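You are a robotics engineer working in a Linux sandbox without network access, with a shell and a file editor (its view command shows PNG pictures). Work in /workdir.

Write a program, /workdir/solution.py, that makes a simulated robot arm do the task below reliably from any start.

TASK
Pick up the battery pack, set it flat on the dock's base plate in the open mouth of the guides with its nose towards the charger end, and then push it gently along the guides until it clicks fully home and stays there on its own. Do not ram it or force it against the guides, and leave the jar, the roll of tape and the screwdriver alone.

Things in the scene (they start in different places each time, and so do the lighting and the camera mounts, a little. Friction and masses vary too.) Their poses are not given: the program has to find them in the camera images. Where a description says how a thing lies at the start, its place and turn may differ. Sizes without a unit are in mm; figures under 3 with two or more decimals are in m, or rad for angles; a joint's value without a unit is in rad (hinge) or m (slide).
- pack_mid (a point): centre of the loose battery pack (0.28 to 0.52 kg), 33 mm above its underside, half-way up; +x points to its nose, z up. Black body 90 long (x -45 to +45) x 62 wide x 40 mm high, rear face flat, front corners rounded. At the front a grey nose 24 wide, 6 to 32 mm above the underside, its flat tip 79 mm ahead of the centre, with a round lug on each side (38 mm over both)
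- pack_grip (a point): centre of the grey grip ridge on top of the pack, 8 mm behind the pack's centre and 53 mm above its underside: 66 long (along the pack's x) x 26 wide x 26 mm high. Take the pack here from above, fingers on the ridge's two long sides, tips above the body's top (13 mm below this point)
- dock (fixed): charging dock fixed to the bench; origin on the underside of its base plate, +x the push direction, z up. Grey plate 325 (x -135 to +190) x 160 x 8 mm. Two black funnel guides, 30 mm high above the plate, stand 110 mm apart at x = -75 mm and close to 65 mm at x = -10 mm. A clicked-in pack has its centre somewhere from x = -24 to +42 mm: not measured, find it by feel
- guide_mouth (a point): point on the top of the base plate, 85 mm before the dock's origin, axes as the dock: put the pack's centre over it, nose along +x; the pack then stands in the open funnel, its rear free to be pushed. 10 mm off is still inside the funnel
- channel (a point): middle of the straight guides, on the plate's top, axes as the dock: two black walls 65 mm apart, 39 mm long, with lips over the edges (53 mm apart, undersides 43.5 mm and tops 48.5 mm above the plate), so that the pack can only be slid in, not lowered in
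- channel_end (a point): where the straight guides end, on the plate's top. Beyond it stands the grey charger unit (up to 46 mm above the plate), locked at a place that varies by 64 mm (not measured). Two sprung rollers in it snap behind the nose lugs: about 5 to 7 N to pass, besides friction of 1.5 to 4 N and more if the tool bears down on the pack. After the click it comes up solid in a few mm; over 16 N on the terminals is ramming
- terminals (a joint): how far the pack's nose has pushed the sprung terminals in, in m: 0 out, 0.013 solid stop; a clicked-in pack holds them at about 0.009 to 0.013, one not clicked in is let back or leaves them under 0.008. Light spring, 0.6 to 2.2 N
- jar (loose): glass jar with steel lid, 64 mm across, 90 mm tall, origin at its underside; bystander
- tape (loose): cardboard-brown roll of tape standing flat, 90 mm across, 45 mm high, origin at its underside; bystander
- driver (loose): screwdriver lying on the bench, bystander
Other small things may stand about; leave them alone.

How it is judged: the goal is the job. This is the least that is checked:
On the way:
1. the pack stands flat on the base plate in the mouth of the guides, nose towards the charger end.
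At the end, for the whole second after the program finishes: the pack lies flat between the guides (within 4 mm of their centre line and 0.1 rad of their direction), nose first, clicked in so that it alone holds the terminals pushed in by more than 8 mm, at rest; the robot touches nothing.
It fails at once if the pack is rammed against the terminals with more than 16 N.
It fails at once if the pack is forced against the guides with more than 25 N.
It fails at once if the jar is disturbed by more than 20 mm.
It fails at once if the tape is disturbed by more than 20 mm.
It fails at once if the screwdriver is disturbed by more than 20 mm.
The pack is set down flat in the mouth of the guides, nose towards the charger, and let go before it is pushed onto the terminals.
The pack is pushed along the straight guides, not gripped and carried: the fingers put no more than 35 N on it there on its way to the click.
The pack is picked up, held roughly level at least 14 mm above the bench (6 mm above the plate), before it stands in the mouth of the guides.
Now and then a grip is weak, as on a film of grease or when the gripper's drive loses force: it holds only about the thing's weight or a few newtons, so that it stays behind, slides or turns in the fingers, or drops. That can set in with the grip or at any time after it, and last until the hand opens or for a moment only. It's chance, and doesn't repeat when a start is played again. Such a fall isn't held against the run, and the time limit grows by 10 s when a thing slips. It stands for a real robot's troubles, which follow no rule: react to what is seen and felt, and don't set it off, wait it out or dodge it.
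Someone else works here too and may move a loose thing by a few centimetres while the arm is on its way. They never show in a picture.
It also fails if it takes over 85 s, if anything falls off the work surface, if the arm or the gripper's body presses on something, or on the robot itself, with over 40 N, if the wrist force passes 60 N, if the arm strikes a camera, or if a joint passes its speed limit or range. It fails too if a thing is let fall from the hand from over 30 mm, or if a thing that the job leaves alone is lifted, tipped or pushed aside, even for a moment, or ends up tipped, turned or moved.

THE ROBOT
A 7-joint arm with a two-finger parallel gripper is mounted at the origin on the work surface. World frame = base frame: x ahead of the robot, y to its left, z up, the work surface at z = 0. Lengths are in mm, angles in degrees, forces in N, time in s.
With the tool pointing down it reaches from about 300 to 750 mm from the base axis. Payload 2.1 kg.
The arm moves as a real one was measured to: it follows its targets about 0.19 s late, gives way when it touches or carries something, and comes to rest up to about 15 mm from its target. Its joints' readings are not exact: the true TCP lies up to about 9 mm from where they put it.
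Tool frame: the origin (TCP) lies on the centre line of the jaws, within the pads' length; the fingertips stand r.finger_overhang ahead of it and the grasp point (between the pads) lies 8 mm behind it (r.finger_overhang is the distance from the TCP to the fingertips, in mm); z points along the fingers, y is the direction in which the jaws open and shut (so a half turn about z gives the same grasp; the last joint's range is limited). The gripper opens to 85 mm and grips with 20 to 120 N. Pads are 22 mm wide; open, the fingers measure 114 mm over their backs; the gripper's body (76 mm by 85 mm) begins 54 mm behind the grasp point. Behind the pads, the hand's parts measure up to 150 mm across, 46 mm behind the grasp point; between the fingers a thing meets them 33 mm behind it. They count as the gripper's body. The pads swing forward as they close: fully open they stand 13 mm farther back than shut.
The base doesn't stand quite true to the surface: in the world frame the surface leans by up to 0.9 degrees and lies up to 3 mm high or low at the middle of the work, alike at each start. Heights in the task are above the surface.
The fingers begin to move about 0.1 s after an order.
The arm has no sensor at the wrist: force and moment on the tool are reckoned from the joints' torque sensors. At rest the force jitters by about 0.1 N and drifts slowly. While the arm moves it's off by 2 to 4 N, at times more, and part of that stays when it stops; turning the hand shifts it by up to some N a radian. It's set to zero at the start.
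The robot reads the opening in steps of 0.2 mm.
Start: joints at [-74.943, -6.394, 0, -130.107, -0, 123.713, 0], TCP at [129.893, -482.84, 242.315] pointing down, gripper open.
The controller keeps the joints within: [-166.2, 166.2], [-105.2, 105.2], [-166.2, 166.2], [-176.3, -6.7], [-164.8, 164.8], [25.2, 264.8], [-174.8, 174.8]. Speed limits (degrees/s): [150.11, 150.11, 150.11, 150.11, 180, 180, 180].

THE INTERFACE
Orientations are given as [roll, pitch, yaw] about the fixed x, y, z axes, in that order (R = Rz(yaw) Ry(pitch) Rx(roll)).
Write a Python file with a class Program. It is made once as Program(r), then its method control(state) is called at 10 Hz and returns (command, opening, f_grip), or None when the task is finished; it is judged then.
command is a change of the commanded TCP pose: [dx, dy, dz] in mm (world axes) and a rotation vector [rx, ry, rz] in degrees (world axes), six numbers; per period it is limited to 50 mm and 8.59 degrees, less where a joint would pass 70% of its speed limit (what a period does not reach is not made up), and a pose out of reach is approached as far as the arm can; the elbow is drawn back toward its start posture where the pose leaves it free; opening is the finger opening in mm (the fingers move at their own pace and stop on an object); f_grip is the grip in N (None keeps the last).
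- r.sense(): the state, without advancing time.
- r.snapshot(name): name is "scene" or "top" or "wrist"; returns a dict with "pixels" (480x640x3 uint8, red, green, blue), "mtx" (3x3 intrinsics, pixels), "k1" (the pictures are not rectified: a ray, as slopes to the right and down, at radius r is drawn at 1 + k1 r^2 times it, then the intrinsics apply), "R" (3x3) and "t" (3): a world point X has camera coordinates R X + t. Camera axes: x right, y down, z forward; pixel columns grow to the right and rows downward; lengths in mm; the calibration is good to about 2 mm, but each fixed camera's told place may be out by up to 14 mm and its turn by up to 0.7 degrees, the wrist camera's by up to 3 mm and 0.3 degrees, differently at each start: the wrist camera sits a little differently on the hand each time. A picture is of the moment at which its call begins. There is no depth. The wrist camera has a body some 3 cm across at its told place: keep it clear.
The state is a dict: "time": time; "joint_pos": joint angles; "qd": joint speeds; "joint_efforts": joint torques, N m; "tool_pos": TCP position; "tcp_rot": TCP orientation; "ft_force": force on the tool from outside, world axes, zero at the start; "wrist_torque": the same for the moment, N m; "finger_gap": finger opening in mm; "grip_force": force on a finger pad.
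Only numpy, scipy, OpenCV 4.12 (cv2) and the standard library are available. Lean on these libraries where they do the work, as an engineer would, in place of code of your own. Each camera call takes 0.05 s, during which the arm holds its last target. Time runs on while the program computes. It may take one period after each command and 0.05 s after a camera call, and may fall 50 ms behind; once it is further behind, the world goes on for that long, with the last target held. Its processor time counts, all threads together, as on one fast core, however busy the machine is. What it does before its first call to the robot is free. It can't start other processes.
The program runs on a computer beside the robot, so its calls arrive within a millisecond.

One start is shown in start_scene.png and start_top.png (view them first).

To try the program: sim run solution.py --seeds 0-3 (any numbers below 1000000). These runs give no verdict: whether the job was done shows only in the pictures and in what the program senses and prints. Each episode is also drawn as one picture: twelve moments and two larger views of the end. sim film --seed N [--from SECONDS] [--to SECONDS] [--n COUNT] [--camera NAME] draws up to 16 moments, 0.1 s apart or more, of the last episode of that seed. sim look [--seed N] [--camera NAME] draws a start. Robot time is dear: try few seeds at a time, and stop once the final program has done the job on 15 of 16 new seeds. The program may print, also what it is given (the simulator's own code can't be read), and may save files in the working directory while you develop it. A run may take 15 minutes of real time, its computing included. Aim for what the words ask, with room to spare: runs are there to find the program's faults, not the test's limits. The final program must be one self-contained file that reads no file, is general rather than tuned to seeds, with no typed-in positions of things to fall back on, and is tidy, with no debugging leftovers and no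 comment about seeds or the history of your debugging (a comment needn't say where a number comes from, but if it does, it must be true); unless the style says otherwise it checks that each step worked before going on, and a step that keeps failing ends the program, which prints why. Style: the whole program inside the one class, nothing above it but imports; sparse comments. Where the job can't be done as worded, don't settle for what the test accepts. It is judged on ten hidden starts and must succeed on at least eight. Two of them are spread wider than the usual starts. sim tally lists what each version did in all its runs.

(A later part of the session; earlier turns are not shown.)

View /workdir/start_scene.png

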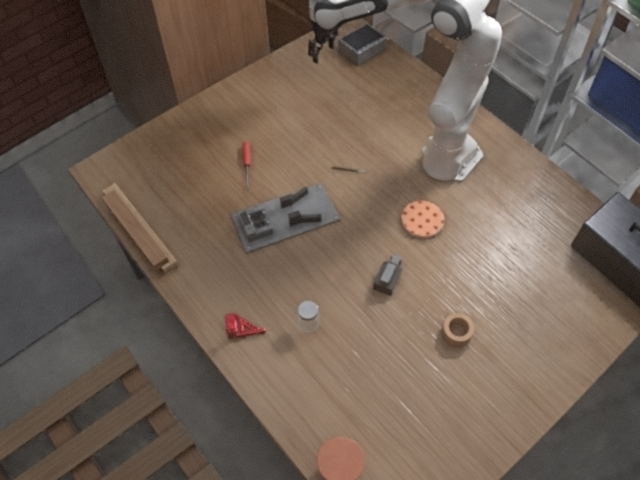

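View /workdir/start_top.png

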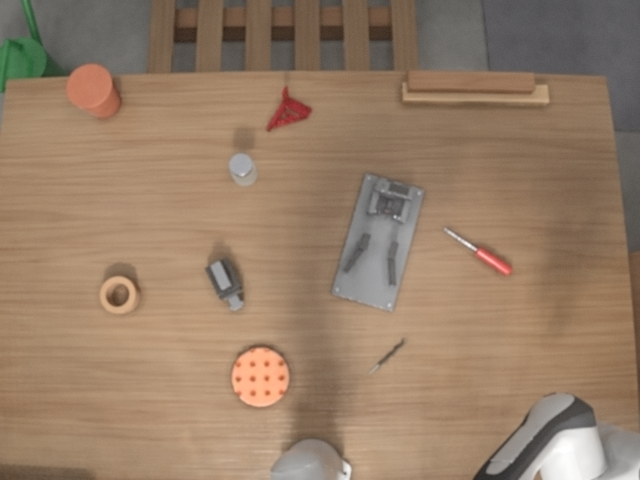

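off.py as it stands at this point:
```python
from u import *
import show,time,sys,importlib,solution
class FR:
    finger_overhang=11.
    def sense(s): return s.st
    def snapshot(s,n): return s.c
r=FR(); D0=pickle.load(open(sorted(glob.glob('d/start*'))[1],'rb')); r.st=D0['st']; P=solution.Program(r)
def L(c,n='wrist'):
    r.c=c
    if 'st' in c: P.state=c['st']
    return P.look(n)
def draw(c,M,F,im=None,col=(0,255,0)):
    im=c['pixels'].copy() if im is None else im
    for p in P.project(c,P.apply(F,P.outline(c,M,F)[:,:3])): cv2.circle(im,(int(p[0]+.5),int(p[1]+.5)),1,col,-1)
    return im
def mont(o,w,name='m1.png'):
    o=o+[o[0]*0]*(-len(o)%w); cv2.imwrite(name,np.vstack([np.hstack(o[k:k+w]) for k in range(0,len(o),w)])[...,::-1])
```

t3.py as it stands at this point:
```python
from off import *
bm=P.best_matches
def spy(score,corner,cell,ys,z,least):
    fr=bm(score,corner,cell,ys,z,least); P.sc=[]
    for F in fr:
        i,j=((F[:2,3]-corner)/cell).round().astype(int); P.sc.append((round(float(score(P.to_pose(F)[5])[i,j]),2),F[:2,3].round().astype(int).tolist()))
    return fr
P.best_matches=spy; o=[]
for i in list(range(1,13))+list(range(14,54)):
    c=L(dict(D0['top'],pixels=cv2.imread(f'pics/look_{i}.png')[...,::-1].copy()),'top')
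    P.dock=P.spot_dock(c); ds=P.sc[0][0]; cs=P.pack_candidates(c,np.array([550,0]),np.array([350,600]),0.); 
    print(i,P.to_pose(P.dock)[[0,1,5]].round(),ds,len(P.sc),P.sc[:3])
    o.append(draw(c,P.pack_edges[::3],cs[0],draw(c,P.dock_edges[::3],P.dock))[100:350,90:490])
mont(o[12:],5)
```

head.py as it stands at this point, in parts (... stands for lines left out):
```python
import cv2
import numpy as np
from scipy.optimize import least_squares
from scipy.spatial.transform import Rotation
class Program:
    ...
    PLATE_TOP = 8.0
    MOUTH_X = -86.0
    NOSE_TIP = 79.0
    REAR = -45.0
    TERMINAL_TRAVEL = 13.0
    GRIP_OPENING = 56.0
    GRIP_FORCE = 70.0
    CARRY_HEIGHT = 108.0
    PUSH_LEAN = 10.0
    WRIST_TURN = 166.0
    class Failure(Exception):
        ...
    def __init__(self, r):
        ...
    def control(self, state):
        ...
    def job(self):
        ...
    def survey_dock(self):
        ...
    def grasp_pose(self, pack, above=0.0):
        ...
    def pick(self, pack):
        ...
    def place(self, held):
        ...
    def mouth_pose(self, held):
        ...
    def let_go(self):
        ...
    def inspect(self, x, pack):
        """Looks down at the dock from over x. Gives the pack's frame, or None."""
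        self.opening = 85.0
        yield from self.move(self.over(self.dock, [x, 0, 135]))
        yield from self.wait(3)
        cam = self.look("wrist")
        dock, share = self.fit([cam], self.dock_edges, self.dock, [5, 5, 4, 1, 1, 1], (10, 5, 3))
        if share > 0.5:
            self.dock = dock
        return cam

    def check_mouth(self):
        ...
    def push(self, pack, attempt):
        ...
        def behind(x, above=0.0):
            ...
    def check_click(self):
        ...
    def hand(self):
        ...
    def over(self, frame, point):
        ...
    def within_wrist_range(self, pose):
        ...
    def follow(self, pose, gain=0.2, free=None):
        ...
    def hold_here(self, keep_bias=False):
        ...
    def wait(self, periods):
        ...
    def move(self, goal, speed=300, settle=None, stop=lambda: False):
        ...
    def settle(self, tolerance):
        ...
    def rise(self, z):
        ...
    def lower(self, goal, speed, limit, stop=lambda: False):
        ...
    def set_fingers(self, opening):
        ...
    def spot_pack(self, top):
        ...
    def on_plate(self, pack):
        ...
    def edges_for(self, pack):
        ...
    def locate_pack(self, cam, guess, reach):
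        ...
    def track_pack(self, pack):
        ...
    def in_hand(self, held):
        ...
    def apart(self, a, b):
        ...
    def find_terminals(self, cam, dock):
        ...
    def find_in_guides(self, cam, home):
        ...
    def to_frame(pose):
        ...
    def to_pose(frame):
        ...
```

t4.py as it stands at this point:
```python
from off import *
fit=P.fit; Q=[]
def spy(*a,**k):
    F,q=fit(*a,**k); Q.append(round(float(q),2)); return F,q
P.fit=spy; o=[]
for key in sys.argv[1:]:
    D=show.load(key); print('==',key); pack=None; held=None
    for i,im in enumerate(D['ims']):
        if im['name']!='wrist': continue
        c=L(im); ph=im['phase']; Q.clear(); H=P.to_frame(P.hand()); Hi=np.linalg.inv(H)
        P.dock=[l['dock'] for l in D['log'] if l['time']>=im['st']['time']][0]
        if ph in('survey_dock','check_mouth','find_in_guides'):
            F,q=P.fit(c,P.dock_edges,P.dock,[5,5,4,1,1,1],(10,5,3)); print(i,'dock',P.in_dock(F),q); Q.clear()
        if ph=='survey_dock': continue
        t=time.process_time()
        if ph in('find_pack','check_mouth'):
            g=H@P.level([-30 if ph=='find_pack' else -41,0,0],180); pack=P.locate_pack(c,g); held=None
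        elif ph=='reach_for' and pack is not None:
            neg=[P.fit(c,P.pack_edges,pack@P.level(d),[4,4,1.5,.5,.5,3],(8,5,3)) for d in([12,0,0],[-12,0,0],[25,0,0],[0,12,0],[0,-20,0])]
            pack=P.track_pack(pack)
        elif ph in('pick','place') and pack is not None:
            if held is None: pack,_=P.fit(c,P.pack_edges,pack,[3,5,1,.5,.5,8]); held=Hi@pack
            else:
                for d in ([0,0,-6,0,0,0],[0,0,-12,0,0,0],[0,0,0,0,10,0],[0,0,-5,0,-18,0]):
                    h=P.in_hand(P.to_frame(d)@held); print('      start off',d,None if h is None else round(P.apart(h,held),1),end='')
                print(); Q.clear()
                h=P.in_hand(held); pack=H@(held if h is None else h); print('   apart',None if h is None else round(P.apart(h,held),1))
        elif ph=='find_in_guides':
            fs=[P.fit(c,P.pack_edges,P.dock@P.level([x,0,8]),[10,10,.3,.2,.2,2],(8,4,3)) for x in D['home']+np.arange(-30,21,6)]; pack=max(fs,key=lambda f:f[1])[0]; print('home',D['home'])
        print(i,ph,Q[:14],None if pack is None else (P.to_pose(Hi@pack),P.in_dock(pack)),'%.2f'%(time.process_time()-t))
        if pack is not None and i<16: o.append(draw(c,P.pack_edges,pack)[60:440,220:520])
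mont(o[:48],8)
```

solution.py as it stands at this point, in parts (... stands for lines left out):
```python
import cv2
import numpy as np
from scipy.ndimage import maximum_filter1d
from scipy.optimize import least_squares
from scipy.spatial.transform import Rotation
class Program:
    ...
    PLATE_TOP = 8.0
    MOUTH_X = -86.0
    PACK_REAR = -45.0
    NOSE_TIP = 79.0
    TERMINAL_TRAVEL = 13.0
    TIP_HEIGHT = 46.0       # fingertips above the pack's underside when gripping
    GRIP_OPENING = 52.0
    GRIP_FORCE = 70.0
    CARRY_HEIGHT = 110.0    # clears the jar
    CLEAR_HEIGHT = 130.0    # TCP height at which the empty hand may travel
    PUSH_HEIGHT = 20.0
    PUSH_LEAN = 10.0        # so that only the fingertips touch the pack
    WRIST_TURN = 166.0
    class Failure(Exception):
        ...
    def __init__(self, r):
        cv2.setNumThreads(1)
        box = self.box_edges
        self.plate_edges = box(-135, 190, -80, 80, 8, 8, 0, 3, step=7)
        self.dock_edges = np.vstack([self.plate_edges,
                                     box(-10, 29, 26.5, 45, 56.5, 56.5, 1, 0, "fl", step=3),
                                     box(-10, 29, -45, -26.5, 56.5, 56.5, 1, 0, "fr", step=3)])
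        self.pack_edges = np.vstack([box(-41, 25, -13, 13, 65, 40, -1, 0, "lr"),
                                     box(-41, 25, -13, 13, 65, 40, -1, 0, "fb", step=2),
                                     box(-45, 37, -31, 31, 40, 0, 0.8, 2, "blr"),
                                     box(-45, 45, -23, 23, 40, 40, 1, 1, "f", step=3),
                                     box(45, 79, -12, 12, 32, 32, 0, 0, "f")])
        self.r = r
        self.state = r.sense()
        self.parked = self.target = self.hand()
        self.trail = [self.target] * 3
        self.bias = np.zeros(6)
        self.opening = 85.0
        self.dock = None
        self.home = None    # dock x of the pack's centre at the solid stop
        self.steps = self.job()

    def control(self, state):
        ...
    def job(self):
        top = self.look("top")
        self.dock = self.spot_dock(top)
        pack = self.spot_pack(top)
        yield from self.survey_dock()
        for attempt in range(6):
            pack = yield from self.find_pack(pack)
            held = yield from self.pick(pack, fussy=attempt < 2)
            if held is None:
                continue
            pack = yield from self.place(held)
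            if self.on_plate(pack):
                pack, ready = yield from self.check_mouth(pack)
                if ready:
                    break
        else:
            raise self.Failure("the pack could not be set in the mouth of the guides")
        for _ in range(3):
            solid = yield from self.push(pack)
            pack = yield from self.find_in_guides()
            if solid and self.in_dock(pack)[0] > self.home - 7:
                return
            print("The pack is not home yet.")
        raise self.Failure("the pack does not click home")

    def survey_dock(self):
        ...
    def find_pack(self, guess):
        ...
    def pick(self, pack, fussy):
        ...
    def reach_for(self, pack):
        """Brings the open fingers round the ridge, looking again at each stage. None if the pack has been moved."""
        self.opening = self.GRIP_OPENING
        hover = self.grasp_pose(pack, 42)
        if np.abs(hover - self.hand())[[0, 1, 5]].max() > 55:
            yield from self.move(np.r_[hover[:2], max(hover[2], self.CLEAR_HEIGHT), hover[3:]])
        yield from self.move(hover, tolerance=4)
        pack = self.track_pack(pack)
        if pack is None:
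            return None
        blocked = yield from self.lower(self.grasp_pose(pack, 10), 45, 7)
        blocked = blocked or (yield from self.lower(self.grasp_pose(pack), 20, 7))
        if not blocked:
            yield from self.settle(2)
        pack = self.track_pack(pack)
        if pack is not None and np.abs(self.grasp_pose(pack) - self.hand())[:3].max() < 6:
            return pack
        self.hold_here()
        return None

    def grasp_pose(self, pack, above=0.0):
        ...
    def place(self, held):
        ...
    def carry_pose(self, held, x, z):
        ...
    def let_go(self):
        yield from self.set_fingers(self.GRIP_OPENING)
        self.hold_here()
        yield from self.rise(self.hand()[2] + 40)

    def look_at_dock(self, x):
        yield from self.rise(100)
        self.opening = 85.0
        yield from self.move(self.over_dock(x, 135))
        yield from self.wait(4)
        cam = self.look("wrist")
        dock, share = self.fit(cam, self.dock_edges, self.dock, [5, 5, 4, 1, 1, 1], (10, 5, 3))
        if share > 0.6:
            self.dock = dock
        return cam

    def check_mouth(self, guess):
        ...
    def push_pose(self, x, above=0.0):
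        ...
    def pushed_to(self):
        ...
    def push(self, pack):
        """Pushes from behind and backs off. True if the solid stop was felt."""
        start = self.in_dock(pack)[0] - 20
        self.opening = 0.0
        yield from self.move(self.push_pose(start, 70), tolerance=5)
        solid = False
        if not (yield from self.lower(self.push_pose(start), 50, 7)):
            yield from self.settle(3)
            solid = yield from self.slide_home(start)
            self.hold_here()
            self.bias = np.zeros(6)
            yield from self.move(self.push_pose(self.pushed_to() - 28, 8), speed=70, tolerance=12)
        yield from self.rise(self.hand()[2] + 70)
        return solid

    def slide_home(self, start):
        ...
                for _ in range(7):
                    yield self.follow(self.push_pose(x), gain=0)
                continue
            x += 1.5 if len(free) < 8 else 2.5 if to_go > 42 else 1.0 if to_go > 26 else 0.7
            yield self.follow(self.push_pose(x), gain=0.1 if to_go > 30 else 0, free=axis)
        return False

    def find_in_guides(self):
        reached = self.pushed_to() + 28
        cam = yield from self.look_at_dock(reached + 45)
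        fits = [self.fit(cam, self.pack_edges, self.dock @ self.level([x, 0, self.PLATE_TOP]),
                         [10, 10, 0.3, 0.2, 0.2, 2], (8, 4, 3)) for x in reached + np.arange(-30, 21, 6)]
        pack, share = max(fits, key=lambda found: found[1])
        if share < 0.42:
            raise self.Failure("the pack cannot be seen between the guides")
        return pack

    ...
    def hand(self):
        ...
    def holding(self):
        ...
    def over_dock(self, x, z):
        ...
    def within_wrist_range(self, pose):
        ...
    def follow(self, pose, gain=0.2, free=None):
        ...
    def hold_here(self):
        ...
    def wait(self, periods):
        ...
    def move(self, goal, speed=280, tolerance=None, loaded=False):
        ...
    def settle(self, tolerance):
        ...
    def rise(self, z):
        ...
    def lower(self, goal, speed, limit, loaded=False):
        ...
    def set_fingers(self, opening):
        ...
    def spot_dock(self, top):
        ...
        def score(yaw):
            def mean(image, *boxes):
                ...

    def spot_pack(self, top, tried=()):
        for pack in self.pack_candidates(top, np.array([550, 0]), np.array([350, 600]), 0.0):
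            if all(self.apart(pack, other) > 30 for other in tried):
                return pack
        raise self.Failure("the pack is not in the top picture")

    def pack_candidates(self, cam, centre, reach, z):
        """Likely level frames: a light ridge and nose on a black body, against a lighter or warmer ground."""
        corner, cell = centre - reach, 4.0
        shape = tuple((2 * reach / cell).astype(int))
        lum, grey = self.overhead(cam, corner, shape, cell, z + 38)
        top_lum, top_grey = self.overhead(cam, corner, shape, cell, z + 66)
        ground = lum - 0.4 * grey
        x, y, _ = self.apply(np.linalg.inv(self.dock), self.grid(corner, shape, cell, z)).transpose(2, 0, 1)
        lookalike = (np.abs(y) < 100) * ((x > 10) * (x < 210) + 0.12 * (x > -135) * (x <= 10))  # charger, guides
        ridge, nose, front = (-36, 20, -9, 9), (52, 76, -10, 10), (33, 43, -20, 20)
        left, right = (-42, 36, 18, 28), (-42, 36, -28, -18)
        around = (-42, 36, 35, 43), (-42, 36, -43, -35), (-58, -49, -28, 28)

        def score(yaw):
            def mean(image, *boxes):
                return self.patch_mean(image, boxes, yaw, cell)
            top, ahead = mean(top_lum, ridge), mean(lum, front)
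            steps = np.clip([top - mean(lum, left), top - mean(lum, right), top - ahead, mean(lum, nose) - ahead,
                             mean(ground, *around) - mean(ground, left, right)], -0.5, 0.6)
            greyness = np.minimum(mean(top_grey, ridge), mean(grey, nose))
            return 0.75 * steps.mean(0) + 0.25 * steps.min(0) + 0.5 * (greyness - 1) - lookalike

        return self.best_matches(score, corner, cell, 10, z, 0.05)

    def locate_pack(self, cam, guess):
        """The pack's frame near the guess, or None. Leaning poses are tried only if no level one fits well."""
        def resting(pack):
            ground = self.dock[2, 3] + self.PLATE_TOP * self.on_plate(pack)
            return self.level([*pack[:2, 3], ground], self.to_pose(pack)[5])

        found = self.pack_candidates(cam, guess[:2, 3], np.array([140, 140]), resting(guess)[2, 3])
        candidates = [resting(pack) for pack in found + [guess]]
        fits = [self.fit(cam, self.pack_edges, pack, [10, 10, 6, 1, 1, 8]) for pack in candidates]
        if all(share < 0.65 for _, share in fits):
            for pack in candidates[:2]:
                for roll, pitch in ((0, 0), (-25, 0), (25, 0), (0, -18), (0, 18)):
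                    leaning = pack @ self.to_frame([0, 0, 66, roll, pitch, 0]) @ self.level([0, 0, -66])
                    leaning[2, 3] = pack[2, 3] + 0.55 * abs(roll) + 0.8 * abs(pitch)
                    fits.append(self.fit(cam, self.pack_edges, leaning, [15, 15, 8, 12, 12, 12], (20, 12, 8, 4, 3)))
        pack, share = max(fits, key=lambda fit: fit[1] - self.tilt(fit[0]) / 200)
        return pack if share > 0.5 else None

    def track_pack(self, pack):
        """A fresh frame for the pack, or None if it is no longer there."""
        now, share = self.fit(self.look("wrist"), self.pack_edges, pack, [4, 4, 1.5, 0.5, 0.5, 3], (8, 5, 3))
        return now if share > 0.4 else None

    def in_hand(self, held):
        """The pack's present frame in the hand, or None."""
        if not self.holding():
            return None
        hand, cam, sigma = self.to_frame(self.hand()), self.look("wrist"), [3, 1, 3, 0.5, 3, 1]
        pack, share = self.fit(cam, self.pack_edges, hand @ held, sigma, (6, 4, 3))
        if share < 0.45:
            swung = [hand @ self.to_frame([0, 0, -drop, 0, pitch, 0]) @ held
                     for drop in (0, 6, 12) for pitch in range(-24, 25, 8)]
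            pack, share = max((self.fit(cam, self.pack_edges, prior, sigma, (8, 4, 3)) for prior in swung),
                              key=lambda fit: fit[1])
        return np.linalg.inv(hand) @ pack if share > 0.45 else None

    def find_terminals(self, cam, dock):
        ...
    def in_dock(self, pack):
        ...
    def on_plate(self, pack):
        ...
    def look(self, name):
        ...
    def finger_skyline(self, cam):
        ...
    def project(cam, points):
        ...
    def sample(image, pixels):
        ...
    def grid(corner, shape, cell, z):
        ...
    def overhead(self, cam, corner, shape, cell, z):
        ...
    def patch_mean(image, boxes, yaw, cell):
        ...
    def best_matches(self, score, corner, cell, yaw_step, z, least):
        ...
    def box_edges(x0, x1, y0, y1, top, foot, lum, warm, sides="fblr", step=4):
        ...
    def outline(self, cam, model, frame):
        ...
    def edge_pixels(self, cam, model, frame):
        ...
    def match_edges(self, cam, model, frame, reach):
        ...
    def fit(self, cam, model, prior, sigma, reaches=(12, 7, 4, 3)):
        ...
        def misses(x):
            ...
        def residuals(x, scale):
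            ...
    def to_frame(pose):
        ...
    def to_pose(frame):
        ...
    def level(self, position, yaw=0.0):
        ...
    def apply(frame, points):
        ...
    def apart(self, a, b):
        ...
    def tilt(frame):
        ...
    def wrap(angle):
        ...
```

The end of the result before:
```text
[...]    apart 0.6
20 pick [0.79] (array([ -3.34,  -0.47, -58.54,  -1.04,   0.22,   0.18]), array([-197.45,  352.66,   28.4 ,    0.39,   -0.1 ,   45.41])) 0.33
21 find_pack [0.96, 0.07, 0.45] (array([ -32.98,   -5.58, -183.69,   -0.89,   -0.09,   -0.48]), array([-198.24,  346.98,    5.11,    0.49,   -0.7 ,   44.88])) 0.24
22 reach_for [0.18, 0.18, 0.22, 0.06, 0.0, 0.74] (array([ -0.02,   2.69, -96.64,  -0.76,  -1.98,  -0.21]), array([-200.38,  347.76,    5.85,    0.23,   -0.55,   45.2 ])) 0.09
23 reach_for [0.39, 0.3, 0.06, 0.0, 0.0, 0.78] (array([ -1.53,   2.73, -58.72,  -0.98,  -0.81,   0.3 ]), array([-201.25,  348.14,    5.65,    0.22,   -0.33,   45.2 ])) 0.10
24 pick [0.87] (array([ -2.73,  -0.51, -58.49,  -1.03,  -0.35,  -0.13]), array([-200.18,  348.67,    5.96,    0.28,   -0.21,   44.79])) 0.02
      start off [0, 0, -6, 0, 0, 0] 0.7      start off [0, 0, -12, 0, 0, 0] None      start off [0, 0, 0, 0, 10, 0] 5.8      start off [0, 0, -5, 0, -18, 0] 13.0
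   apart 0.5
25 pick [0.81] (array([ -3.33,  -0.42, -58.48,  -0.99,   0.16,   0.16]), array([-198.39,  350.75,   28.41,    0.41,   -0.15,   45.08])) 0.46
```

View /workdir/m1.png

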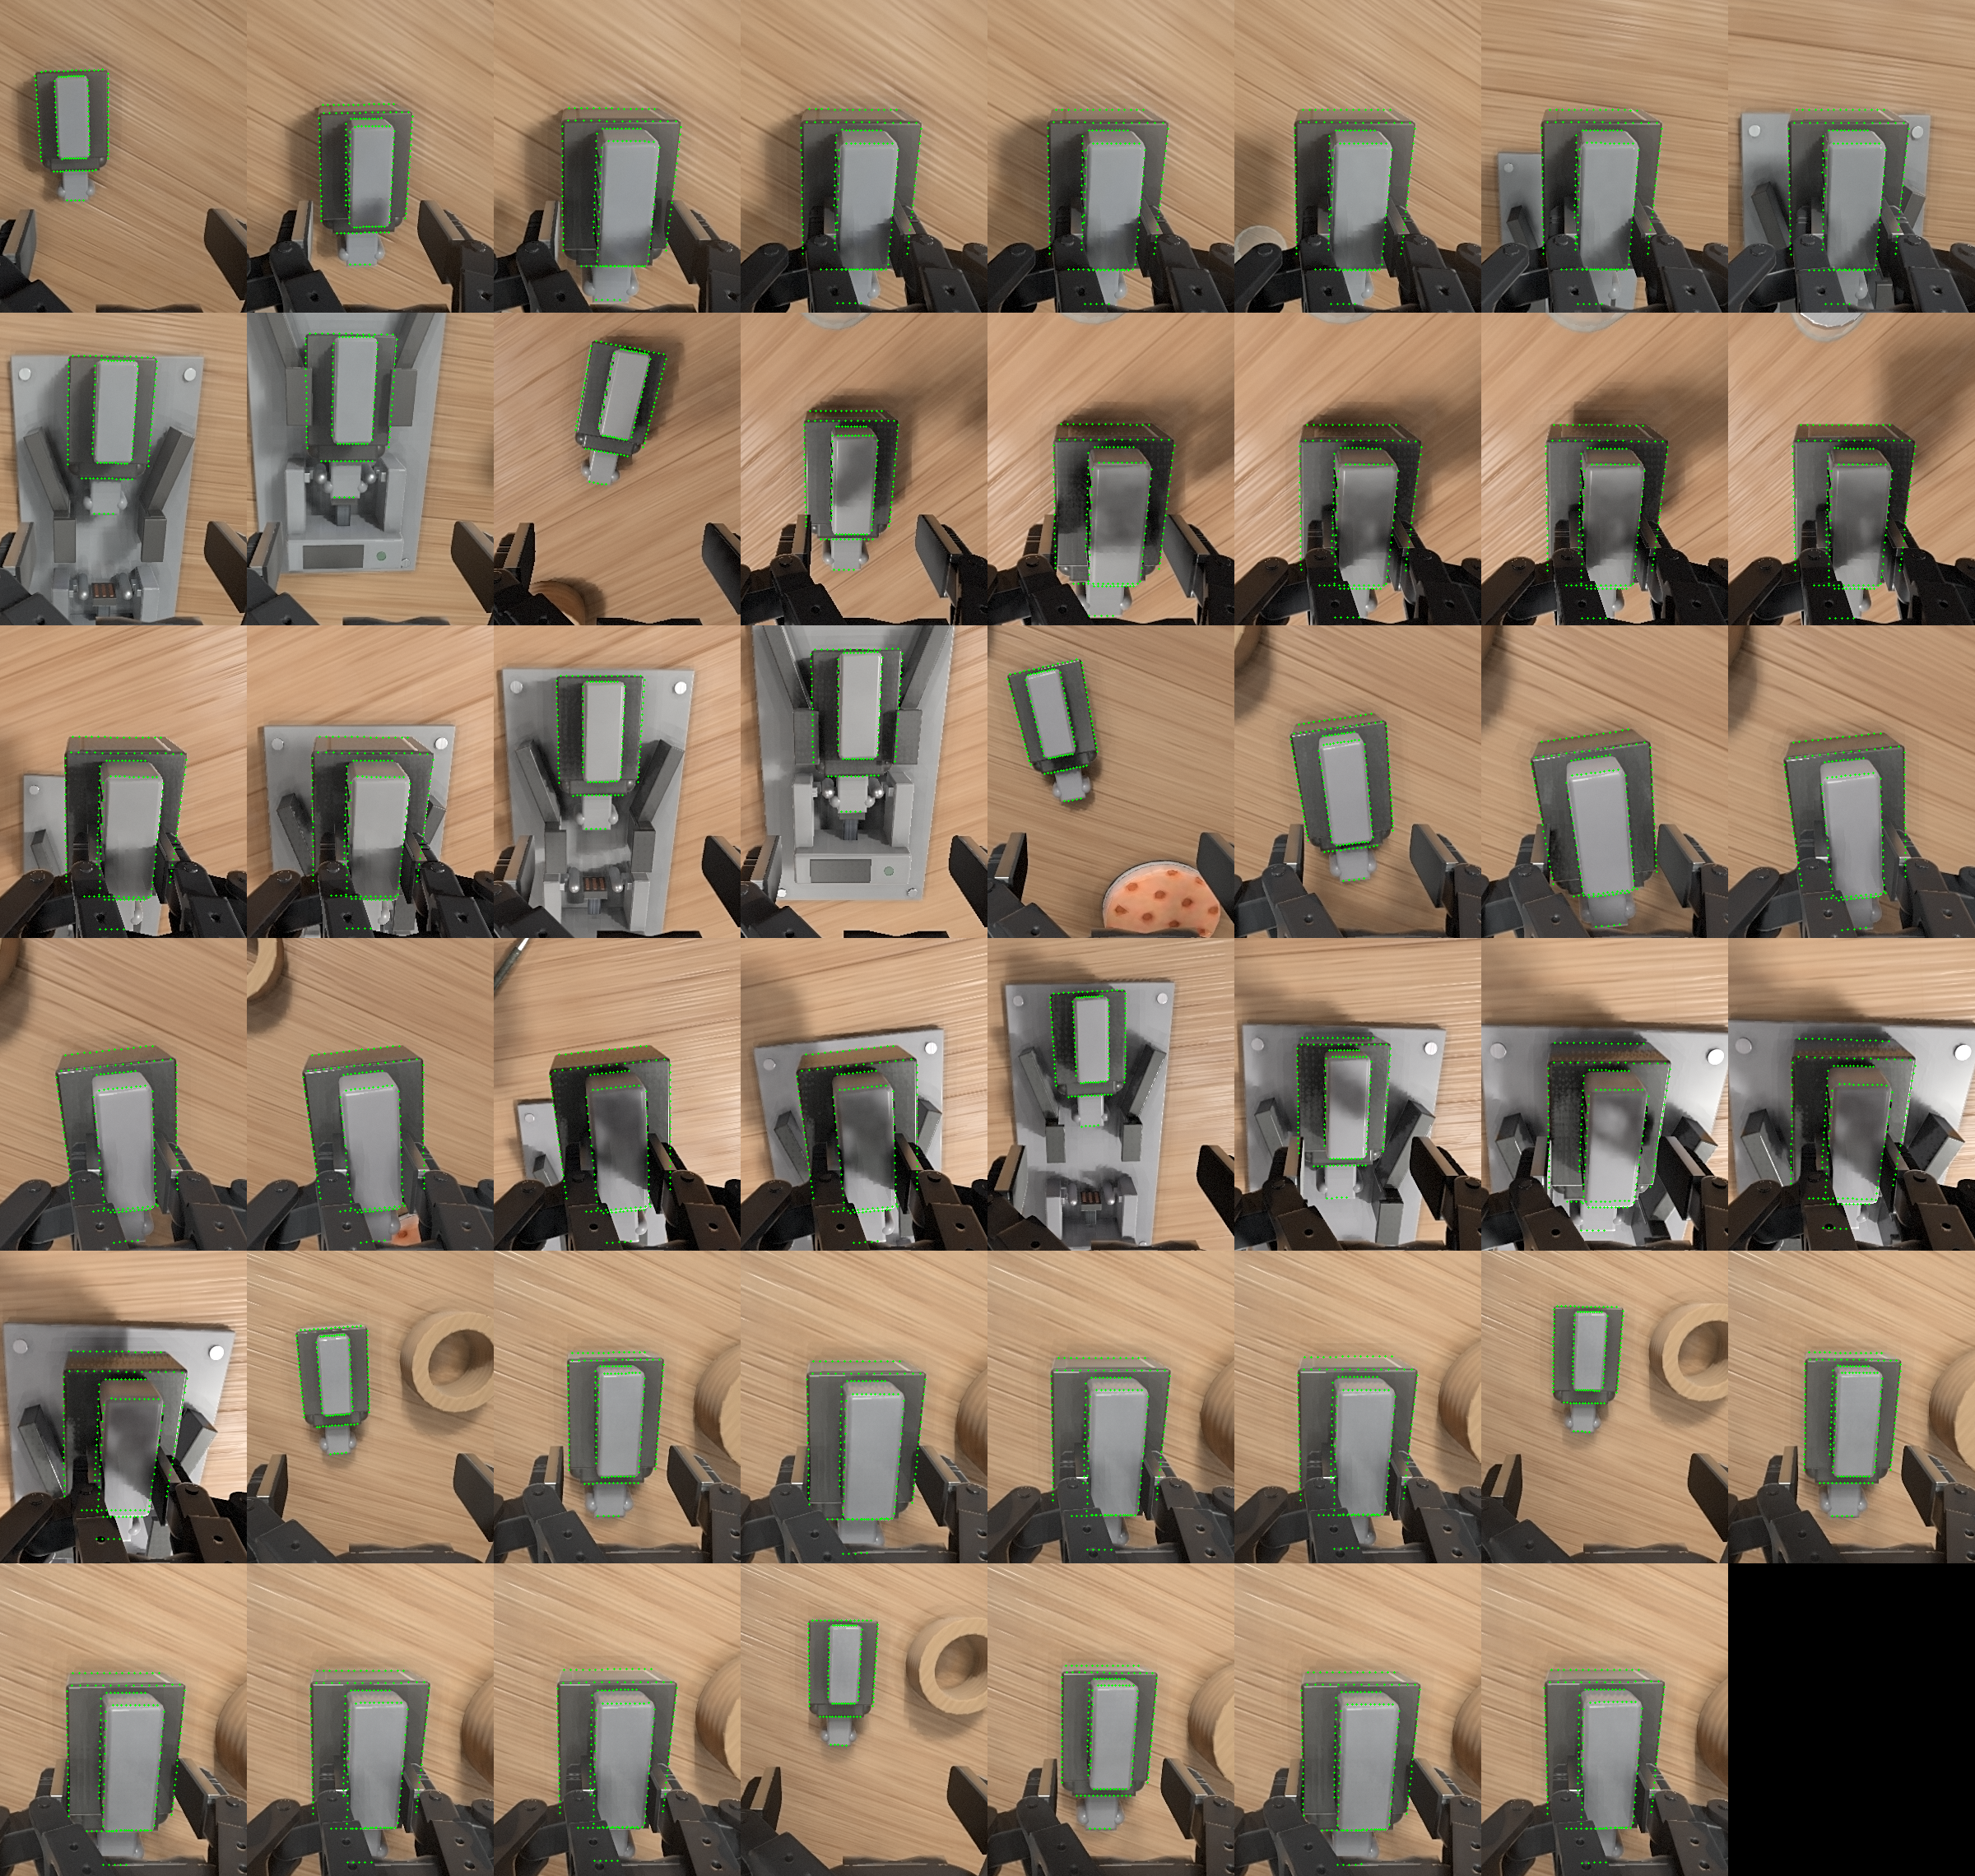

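```bash
cd /workdir; cat > t5.py <<'E'
from off import *
D=show.load('102188'); o=[]
for i in (10,16,18):
    im=D['ims'][i]; c=L(im); P.dock=D['log'][-1]['dock']
    ctr=P.apply(P.dock,[-82,0,8]); cs=P.pack_candidates(c,ctr[:2],np.array([140,140]),ctr[2]); print([P.in_dock(f)[[0,1,5]] for f in cs])
    for z in (38,66):
        l,g=P.overhead(c,ctr[:2]-100,(200,200),1,ctr[2]+z); o+=[np.dstack([np.clip((l-4)*100,0,255)]*3),np.dstack([g*255]*3)]
mont([cv2.resize(a.astype(np.uint8),None,fx=2,fy=2) for a in o],4)
E
python3 t5.py
```

View /workdir/m1.png

```text
[array([-102.66,    6.09,  -84.63]), array([ -13.55,   -1.6 , -124.63]), array([ -62.46,    5.85, -104.63]), array([-29.99,  45.07, 175.37])]
[array([-102.66,    6.09,  -84.63]), array([ -13.18,   -5.58, -124.63]), array([-65.32,  -6.47,  -4.63]), array([-29.99,  45.07, 175.37])]
[array([-102.66,    6.09,  -94.63]), array([ -13.18,   -5.58, -124.63]), array([-67.19,  13.44,  35.37]), array([-29.99,  45.07, 175.37])]
```

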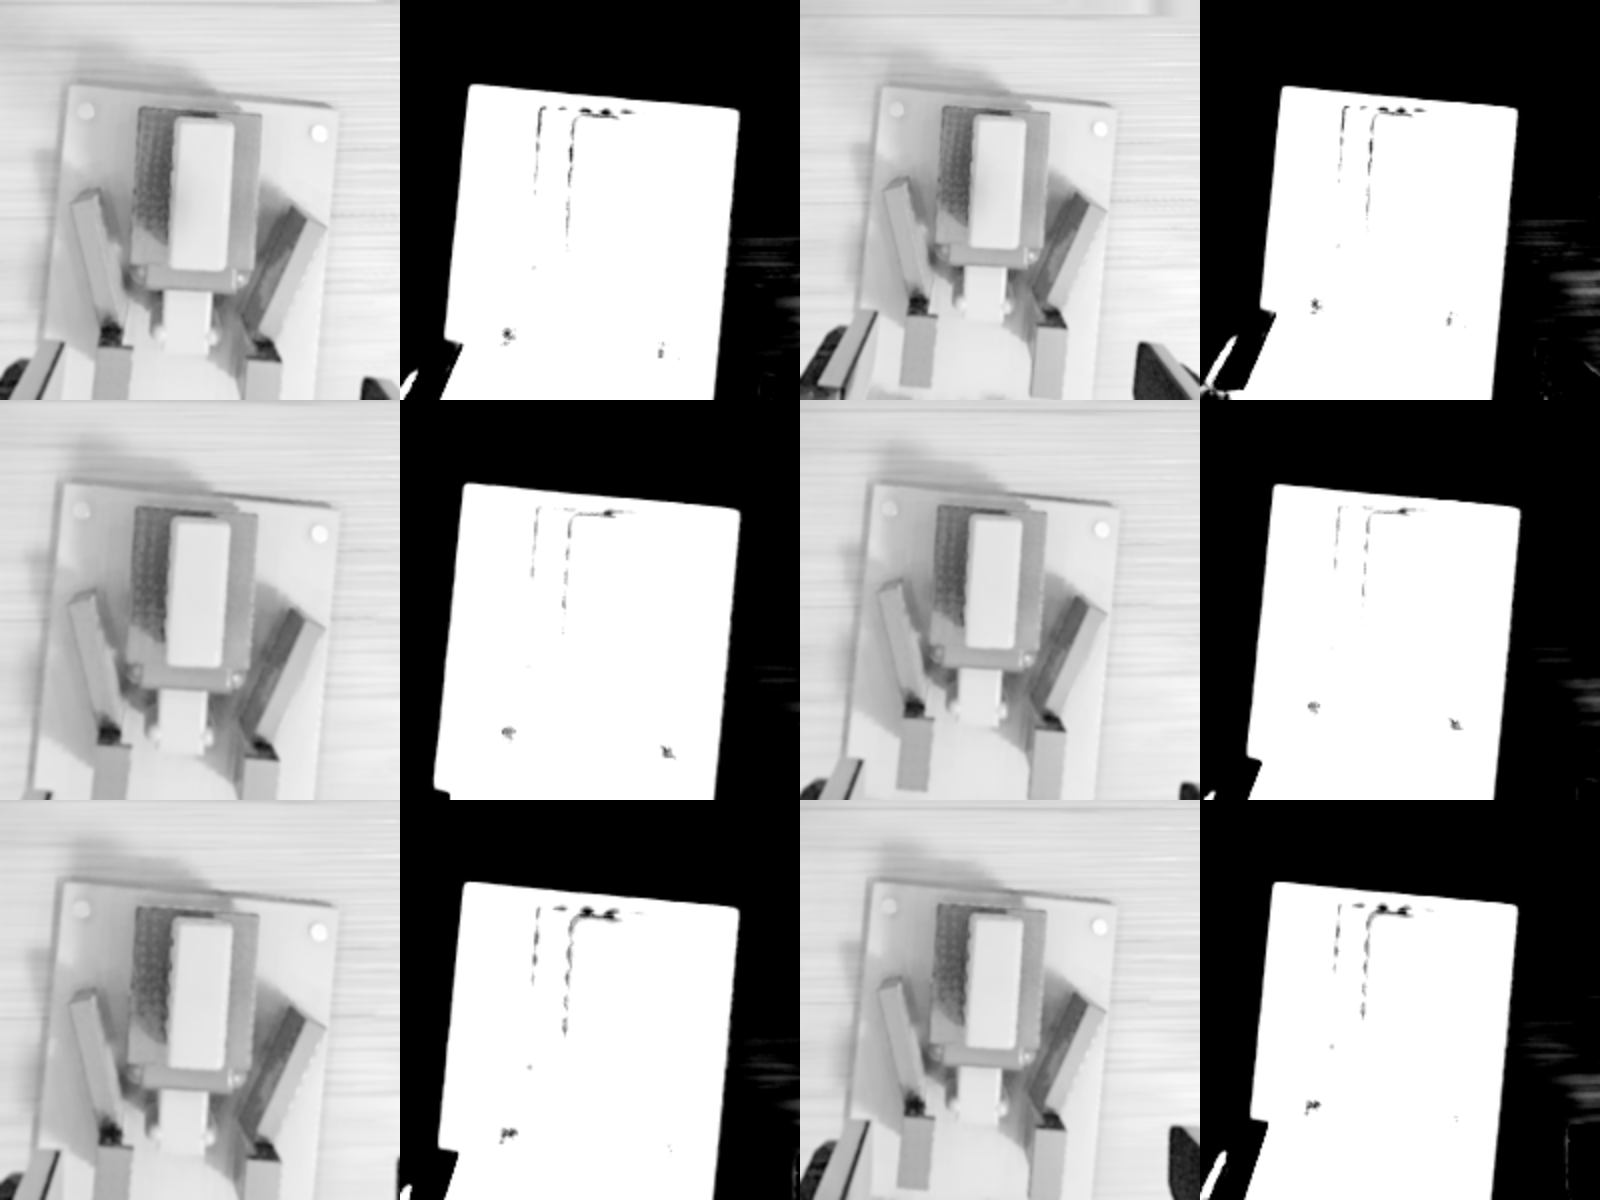

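```bash
cd /workdir; python3 - <<'E'
s=open('solution.py').read()
def rep(a,b,new):
    global s
    i=s.index(a); j=s.index(b,i); s=s[:i]+new+s[j:]
def sub(a,b):
    global s
    assert a in s,a
    s=s.replace(a,b)
rep('    def pack_candidates','    def locate_pack','''    def pack_candidates(self, cam, centre, reach, z):
        """Likely level frames, scored on the outlines of the light ridge and the black body."""
        corner, cell = centre - reach, 4.0
        shape = tuple((2 * reach / cell).astype(int))
        lum, grey = self.overhead(cam, corner, shape, cell, z + 40)
        top_lum, top_grey = self.overhead(cam, corner, shape, cell, z + 65)
        outlines = [(np.gradient(top_lum), -41, 25, 13), (np.gradient(0.4 * grey - lum), -45, 45, 31)]
        x, y, _ = self.apply(np.linalg.inv(self.dock), self.grid(corner, shape, cell, z)).transpose(2, 0, 1)
        charger = (np.abs(y) < 100) & (x > 10) & (x < 210)

        def score(yaw):
            def mean(image, *boxes):
                return self.patch_mean(image, boxes, yaw, cell)
            c, s = np.float32([np.cos(np.radians(yaw)), np.sin(np.radians(yaw))])
            total = np.minimum(mean(top_grey, (-36, 20, -9, 9)), mean(grey, (52, 76, -10, 10)))
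            for (dx, dy), rear, front, half in outlines:
                along, across = np.tanh(10 * (c * dx + s * dy)), np.tanh(10 * (c * dy - s * dx))
                total += (mean(along, (rear - 2, rear + 2, 2 - half, half - 2))
                          - mean(along, (front - 2, front + 2, 2 - half, half - 2))
                          + mean(across, (rear, front, -half - 2, 2 - half))
                          - mean(across, (rear, front, half - 2, half + 2)))
            return total / 9 - charger

        return self.best_matches(score, corner, cell, 10, z, 0.3)

''')
sub('''        candidates = [resting(pack) for pack in found + [guess]]
''','''        turned_round = [pack @ self.level([-16, 0, 0], 180) for pack in found[:2]]
        candidates = [resting(pack) for pack in found + turned_round + [guess]]
''')
sub("return now if share > 0.4 else","return now if share > 0.5 else")
sub("        if share < 0.45:\n            swung","        if share < 0.62:\n            swung")
sub("return pack if share > 0.5 else None","return pack if share > 0.52 else None")
sub('''        if share > 0.6:
            self.dock = dock
''','''        if share > 0.5:
            self.dock = dock
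''')
rep('        self.pack_edges = np','        self.r = r','''        self.docked_pack_edges = np.vstack([box(-41, 25, -13, 13, 65, 40, -1, 0, "lr"),
                                            box(-41, 25, -13, 13, 65, 40, -1, 0, "fb", step=2),
                                            box(-45, 45, -31, 31, 40, 0, 0.8, 2, "b"),
                                            box(-45, 45, -23, 23, 40, 40, 1, 1, "f", step=3),
                                            box(45, 79, -12, 12, 32, 32, 0, 0, "f")])
        self.pack_edges = np.vstack([self.docked_pack_edges, box(-45, 37, -31, 31, 40, 0, 0.8, 2, "lr")])
''')
sub("self.fit(cam, self.pack_edges, self.dock @","self.fit(cam, self.docked_pack_edges, self.dock @")
sub("np.arange(-30, 21, 6)","np.arange(-32, 21, 4)")
open('solution.py','w').write(s)
E
sed -i 's/P.fit(c,P.pack_edges,P.dock@/P.fit(c,P.docked_pack_edges,P.dock@/; s/arange(-30,21,6)/arange(-32,21,4)/' t4.py
OMP_NUM_THREADS=1 python3 t3.py; python3 t5.py;  OMP_NUM_THREADS=1 python3 t4.py 081820 108288 102188 101734 | grep -E 'find_|check_'| cut -c1-260
```

```text
1 [ 640. -209.  -26.] 1.12 4 [(0.95, [528, 76]), (0.47, [460, 416]), (0.42, [652, -152])]
2 [688. -25.   7.] 1.11 4 [(0.94, [496, 188]), (0.47, [532, 208]), (0.45, [488, 476])]
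3 [ 660. -212.  -23.] 1.08 4 [(0.77, [628, 268]), (0.51, [440, 420]), (0.5, [588, 276])]
4 [ 559. -134.   -6.] 1.09 4 [(0.85, [448, 296]), (0.52, [412, 276]), (0.45, [480, 432])]
5 [575. -14. -21.] 1.11 4 [(0.93, [512, 376]), (0.42, [552, 388]), (0.39, [544, -64])]
6 [ 635. -147.  -16.] 1.11 4 [(0.92, [560, 184]), (0.46, [460, 428]), (0.43, [644, -92])]
7 [ 600. -136.  -14.] 1.06 4 [(0.9, [428, 292]), (0.49, [392, 292]), (0.4, [480, 524])]
8 [555. -49. -19.] 1.1 4 [(0.83, [520, 148]), (0.55, [480, 144]), (0.45, [516, 448])]
9 [673.  47.   0.] 1.08 4 [(0.96, [468, 164]), (0.44, [476, 200]), (0.43, [668, -8])]
10 [545. -59.   0.] 1.1 4 [(0.91, [424, 296]), (0.45, [496, 404]), (0.41, [460, 304])]
11 [ 598. -281.  -19.] 1.09 4 [(0.79, [448, 320]), (0.5, [588, -336]), (0.39, [596, -208])]
12 [ 672. -219.  -24.] 1.11 4 [(0.84, [556, 140]), (0.38, [620, -260]), (0.38, [648, -212])]
14 [542. -99. -25.] 1.09 4 [(0.79, [580, 176]), (0.48, [576, 136]), (0.38, [520, 536])]
15 [662. -42.  -6.] 1.06 4 [(0.91, [492, 200]), (0.54, [456, 204]), (0.41, [628, -96])]
16 [ 559. -210.  -16.] 1.04 4 [(0.82, [564, 392]), (0.46, [528, -252]), (0.46, [540, 356])]
17 [ 624. -137.    5.] 1.1 4 [(0.85, [556, 256]), (0.48, [556, 440]), (0.43, [528, 220])]
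18 [659. -27. -23.] 1.09 4 [(0.96, [500, 324]), (0.49, [536, 312]), (0.42, [628, -72])]
19 [678. -32.  -7.] 1.11 4 [(0.87, [528, 220]), (0.44, [516, 476]), (0.43, [636, 32])]
20 [578. -89. -11.] 1.11 4 [(0.82, [676, 124]), (0.47, [496, 424]), (0.47, [656, 88])]
21 [ 558. -101.   -1.] 1.11 4 [(0.93, [600, 176]), (0.56, [608, 140]), (0.46, [556, -40])]
22 [ 581. -203.  -13.] 1.09 4 [(0.82, [600, 132]), (0.58, [600, 96]), (0.44, [468, 408])]
23 [556. -82. -13.] 1.08 4 [(0.95, [428, 200]), (0.55, [464, 200]), (0.4, [476, -12])]
24 [ 590. -150.   -9.] 1.11 4 [(0.94, [408, 132]), (0.5, [380, 172]), (0.45, [544, -200])]
25 [ 532. -267.   -3.] 1.1 4 [(0.92, [564, 152]), (0.45, [528, -260]), (0.44, [504, -312])]
26 [519. -28. -24.] 1.09 4 [(0.89, [608, 292]), (0.48, [520, 464]), (0.45, [412, -40])]
27 [ 653. -227.   -4.] 1.11 4 [(0.89, [572, 80]), (0.42, [652, -160]), (0.41, [536, 464])]
28 [ 608. -262.   -2.] 1.09 4 [(0.85, [572, 184]), (0.55, [564, 144]), (0.45, [424, 416])]
29 [ 580. -136.    3.] 1.1 4 [(0.69, [460, 212]), (0.48, [488, -180]), (0.46, [580, -80])]
30 [641. -93.   8.] 1.05 4 [(0.79, [548, 232]), (0.49, [528, 196]), (0.41, [428, 416])]
31 [554. -77. -13.] 1.1 4 [(0.87, [344, 340]), (0.48, [324, 304]), (0.45, [548, -128])]
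32 [579.   8. -19.] 1.11 4 [(0.91, [604, 204]), (0.46, [504, 444]), (0.42, [576, 64])]
33 [525.   7. -20.] 1.08 4 [(0.93, [400, 284]), (0.47, [440, 304]), (0.41, [452, 80])]
34 [ 616. -320.   -3.] 1.04 4 [(0.96, [428, 272]), (0.48, [616, -312]), (0.44, [588, -368])]
35 [ 591. -242.   -5.] 1.1 4 [(0.74, [540, 204]), (0.5, [504, 188]), (0.43, [492, -272])]
36 [ 635. -210.  -18.] 1.09 4 [(0.8, [552, 176]), (0.43, [396, 468]), (0.41, [528, -224])]
37 [ 558. -137.  -19.] 1.11 4 [(0.68, [624, 260]), (0.56, [636, 224]), (0.46, [424, 388])]
38 [673. -20.   1.] 1.12 4 [(0.96, [504, 220]), (0.46, [472, 256]), (0.42, [644, -76])]
39 [589. -18. -20.] 1.12 4 [(0.84, [560, 312]), (0.44, [596, 312]), (0.43, [508, 452])]
40 [662.  54.   8.] 1.09 4 [(0.87, [584, 204]), (0.54, [548, 216]), (0.41, [652, 56])]
41 [585. -73.   7.] 1.05 4 [(0.9, [468, 208]), (0.43, [492, -116]), (0.43, [468, 244])]
42 [ 643. -197.  -11.] 1.1 4 [(0.93, [616, 140]), (0.48, [608, 176]), (0.36, [620, -248])]
43 [ 500. -192.    4.] 1.09 4 [(0.91, [448, 220]), (0.51, [460, 184]), (0.41, [492, -248])]
44 [ 594. -166.  -13.] 1.07 4 [(0.85, [640, 132]), (0.53, [628, 92]), (0.5, [508, 392])]
45 [559. -77. -19.] 1.11 4 [(0.94, [436, 208]), (0.54, [472, 216]), (0.43, [528, -124])]
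46 [ 519. -123.    6.] 1.12 4 [(0.85, [464, 252]), (0.5, [480, 216]), (0.43, [432, -180])]
47 [ 626. -189.   -4.] 1.09 4 [(0.79, [372, 288]), (0.46, [464, 444]), (0.39, [532, -132])]
48 [616. -45.   2.] 1.09 4 [(0.88, [556, 124]), (0.56, [520, 140]), (0.46, [616, 16])]
49 [ 547. -151.    8.] 1.09 4 [(0.77, [492, 364]), (0.45, [536, 472]), (0.42, [500, 300])]
50 [ 593. -169.  -12.] 1.04 4 [(0.96, [496, 268]), (0.45, [608, -112]), (0.43, [536, 288])]
51 [507. -55.  -3.] 1.04 4 [(0.83, [436, 248]), (0.44, [508, -52]), (0.43, [400, 480])]
52 [613. -78.   6.] 1.05 4 [(0.85, [448, 148]), (0.43, [536, 472]), (0.4, [520, -132])]
53 [ 525. -175.  -23.] 1.08 4 [(0.85, [440, 344]), (0.51, [404, 344]), (0.45, [416, -180])]
[array([-86.36,   3.61,  15.37]), array([-45.92,  43.57, 175.37]), array([-74.28, -39.45,  15.37]), array([  2.89, -48.26, 165.37])]
[array([-85.23,  -8.34,  -4.63]), array([-93.44, -49.28,  15.37]), array([ -1.23,  -4.46, 145.37]), array([ -37.95,   44.32, -174.63])]
[array([-85.98,  -0.37,  15.37]), array([-93.44, -49.28,  15.37]), array([ -5.21,  -4.83, 145.37]), array([-41.56,  39.96, 175.37])]
2 find_pack [0.99, 0.2, 0.09, 0.39, 0.19, 0.03] (array([ -20.69,  -29.06, -166.44,   -0.49,   -1.8 ,    1.59]), array([-160.43,  237.25,    4.51,    0.59,   -0.05,   24.18])) 0.40
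10 check_mouth [0.82, 0.27, 0.17, 0.11, 0.39, 0.27, 0.43] (array([ -41.19,   -1.06, -125.31,   -0.91,   -1.54,   -0.97]), array([-86.56,  -1.04,   7.22,   0.02,  -0.09,  -0.88])) 0.49
11 find_in_guides [0.09, 0.09, 0.09, 0.0, 0.16, 0.18, 0.0, 0.91, 0.91, 0.16, 0.21, 0.21, 0.05, 0.04] (array([ -56.55,   -8.15, -124.29,   -2.53,    0.21,   -0.56]), array([12.89,  0.26,  7.96,  0.01, -0.04,  0.03])) 0.23
2 find_pack [0.09, 0.18, 0.17, 0.1, 0.11, 0.16, 0.18, 0.11, 0.07, 0.19, 0.12, 0.1, 0.17, 0.34] None 1.09
4 find_pack [0.19, 0.1, 0.15, 0.07, 0.25, 0.14, 0.14, 0.16, 0.13, 0.21, 0.14, 0.27, 0.12, 0.03] None 1.06
6 find_pack [0.85, 0.39, 0.15] (array([ -51.45,   15.79, -165.73,    0.98,    0.75,  -10.07]), array([-190.21,  424.08,    4.58,    0.15,   -0.72,  161.56])) 0.42
14 check_mouth [0.65, 0.38, 0.23, 0.25, 0.41, 0.21, 0.3] (array([ -37.81,   -3.99, -127.  ,   -0.77,   -0.05,    0.45]), array([-83.59,  -1.62,   7.91,   0.23,  -0.35,   0.66])) 0.47
15 find_in_guides [0.11, 0.11, 0.04, 0.04, 0.16, 0.14, 0.16, 0.86, 0.86, 0.86, 0.23, 0.21, 0.09, 0.09] (array([ -54.84,    2.86, -124.79,    0.62,    0.13,    0.76]), array([-4.78, -0.35,  8.06, -0.  , -0.06,  0.33])) 0.20
2 find_pack [0.82, 0.1, 0.2, 0.13, 0.41, 0.12, 0.14] (array([ -46.9 ,  -32.92, -166.48,    0.87,    0.94,   11.76]), array([-168.07,  445.39,    3.64,   -0.53,   -1.14, -142.71])) 0.43
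10 check_mouth [0.71, 0.14, 0.19, 0.22, 0.43, 0.25, 0.29] (array([ -35.41,   -2.82, -128.23,   -0.45,    0.32,    3.42]), array([-81.79,  -3.03,   7.51,   0.1 ,  -0.37,   2.16])) 0.45
11 find_pack [0.72, 0.15, 0.11, 0.24, 0.41, 0.12, 0.41] (array([ -36.14,   -4.09, -162.33,   -0.57,    0.21,    3.01]), array([-81.69,  -4.09,   7.86,   0.07,  -0.25,   1.84])) 0.47
16 find_pack [0.68, 0.2, 0.2, 0.21, 0.45, 0.18, 0.38] (array([ -35.4 ,   -3.03, -169.23,   -0.67,    0.98,    0.71]), array([-81.68,  -4.55,   6.54,   0.45,  -0.19,   2.25])) 0.44
18 find_pack [0.66, 0.16, 0.19, 0.09, 0.57, 0.12, 0.55] (array([ -16.9 ,    0.69, -159.1 ,   -0.6 ,   -1.37,   -2.45]), array([-81.21,  -4.4 ,   6.37,   0.17,  -0.35,   1.96])) 0.46
20 find_pack [0.31, 0.13, 0.21, 0.16, 0.23, 0.2, 0.13, 0.24, 0.27, 0.31, 0.24, 0.33, 0.22, 0.29] None 1.15
2 find_pack [0.75, 0.06, 0.15, 0.14, 0.39, 0.01, 0.15] (array([ -14.81,  -16.47, -171.86,   -0.99,   -0.33,    3.96]), array([-195.16,  350.19,    4.  ,    0.7 ,   -0.69,   45.75])) 0.72
7 find_pack [0.96, 0.16, 0.16, 0.09, 0.45, 0.19, 0.43] (array([ -34.04,    0.46, -183.51,   -0.44,    0.09,   -1.02]), array([-195.95,  347.18,    5.13,    0.39,   -0.63,   45.47])) 0.42
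12 find_pack [0.95, 0.16, 0.15, 0.09, 0.43, 0.18, 0.45] (array([ -32.97,   -3.37, -183.88,   -0.65,   -0.18,   -0.45]), array([-195.93,  345.  ,    4.84,    0.52,   -0.84,   45.16])) 0.46
16 find_pack [0.99, 0.16, 0.18, 0.09, 0.39, 0.16, 0.37] (array([ -28.64,   -2.86, -183.9 ,   -0.96,   -0.15,   -0.48]), array([-197.02,  348.73,    5.2 ,    0.46,   -0.78,   45.27])) 0.46
21 find_pack [0.96, 0.17, 0.16, 0.01, 0.41, 0.16, 0.45] (array([ -32.98,   -5.58, -183.69,   -0.89,   -0.09,   -0.48]), array([-198.24,  346.98,    5.11,    0.49,   -0.7 ,   44.88])) 0.49
```

```bash
cd /workdir; python3 - <<'E'
s=open('solution.py').read()
def sub(a,b):
    global s
    assert a in s,a
    s=s.replace(a,b)
sub('''            solid = yield from self.push(pack)
            pack = yield from self.find_in_guides()
''','''            solid, reached = yield from self.push(pack)
            pack = yield from self.find_in_guides(reached)
''')
sub('''backs off. True if the solid stop was felt."""
        start = self.in_dock(pack)[0] - 20
''','''backs off. Gives whether the solid stop was felt, and the dock x reached."""
        solid, reached = False, self.in_dock(pack)[0]
        start = reached - 20
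''')
sub("        solid = False\n","")
sub('''            self.hold_here()
            self.bias = np.zeros(6)
            yield from self.move(self.push_pose(self.pushed_to() - 28, 8)''','''            reached = self.pushed_to()
            self.hold_here()
            self.bias = np.zeros(6)
            yield from self.move(self.push_pose(reached - 28, 8)''')
sub("        return solid\n","        return solid, reached\n")
sub('''    def find_in_guides(self):
        reached = self.pushed_to() + 28
''','''    def find_in_guides(self, reached):
''')
sub("if share < 0.42:","if share < 0.5:")
open('solution.py','w').write(s)
E
cat solution.py dbg_tail.py > dbg.py; sim run dbg.py --seeds 2-5
```

```text
seed 2: ran (38.92 s, 1.62 s of it while the program computed)
  peaks (forces smoothed over 0.04 s; joint_speed as a share of its limit): {'wrist_N': 7.93, 'joint_speed': 0.51}; upsets: ['pack was moved 19 mm at 6.1 s']
  printed:
    run 1799215707982 ['22.5 RES mouth [-83.9  -0.    8.    0.2   0.1   1.8] True', '34.8 RES slide True to_go 2.8', '37.5 RES end [-6.5 -1.3  8.   0.  -0.   0.5] rel home -2.4 (home -4.1)']
seed 3: ran (42.86 s, 1.66 s of it while the program computed)
  peaks (forces smoothed over 0.04 s; joint_speed as a share of its limit): {'wrist_N': 8.69, 'joint_speed': 0.43}; upsets: ['pack was moved 25 mm at 5.7 s']
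  printed:
    run 1799215709985 ['24.3 RES mouth [-84.1  -3.2   8.3  -0.1  -0.2   2.1] True', '38.6 RES slide True to_go -1.6', '41.3 RES end [23.2 -1.9  8.  -0.  -0.1 -0.1] rel home -1.3 (home 24.5)']
seed 4: ran (37.21 s, 1.71 s of it while the program computed)
  peaks (forces smoothed over 0.04 s; joint_speed as a share of its limit): {'wrist_N': 8.32, 'joint_speed': 0.44}
  printed:
    run 1799215704745 ['19.5 RES mouth [-84.8  -1.    8.5   0.4  -0.2  -0.1] True', '33.1 RES slide True to_go 4.5', '35.8 RES end [31.8 -3.   8.   0.  -0.1 -0.2] rel home -3.7 (home 35.5)']
seed 5: ran (43.89 s, 2.14 s of it while the program computed)
  peaks (forces smoothed over 0.04 s; joint_speed as a share of its limit): {'wrist_N': 8.1, 'joint_speed': 0.47}
  printed:
    The pack slips in the fingers; gripping it afresh.
    run 1799215712143 ['27.4 RES mouth [-84.5  -0.7   7.   -0.   -0.    0.5] True', '39.6 RES slide True to_go -2.1', '42.3 RES end [-20.6  -0.5   8.    0.   -0.    0. ] rel home -2.0 (home -18.7)']
seed 2 drawn, picture: /workdir/pics/film_12_2.png
seed 3 drawn, picture: /workdir/pics/film_12_3.png
seed 4 drawn, picture: /workdir/pics/film_12_4.png
seed 5 drawn, picture: /workdir/pics/film_12_5.png
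4 run
```

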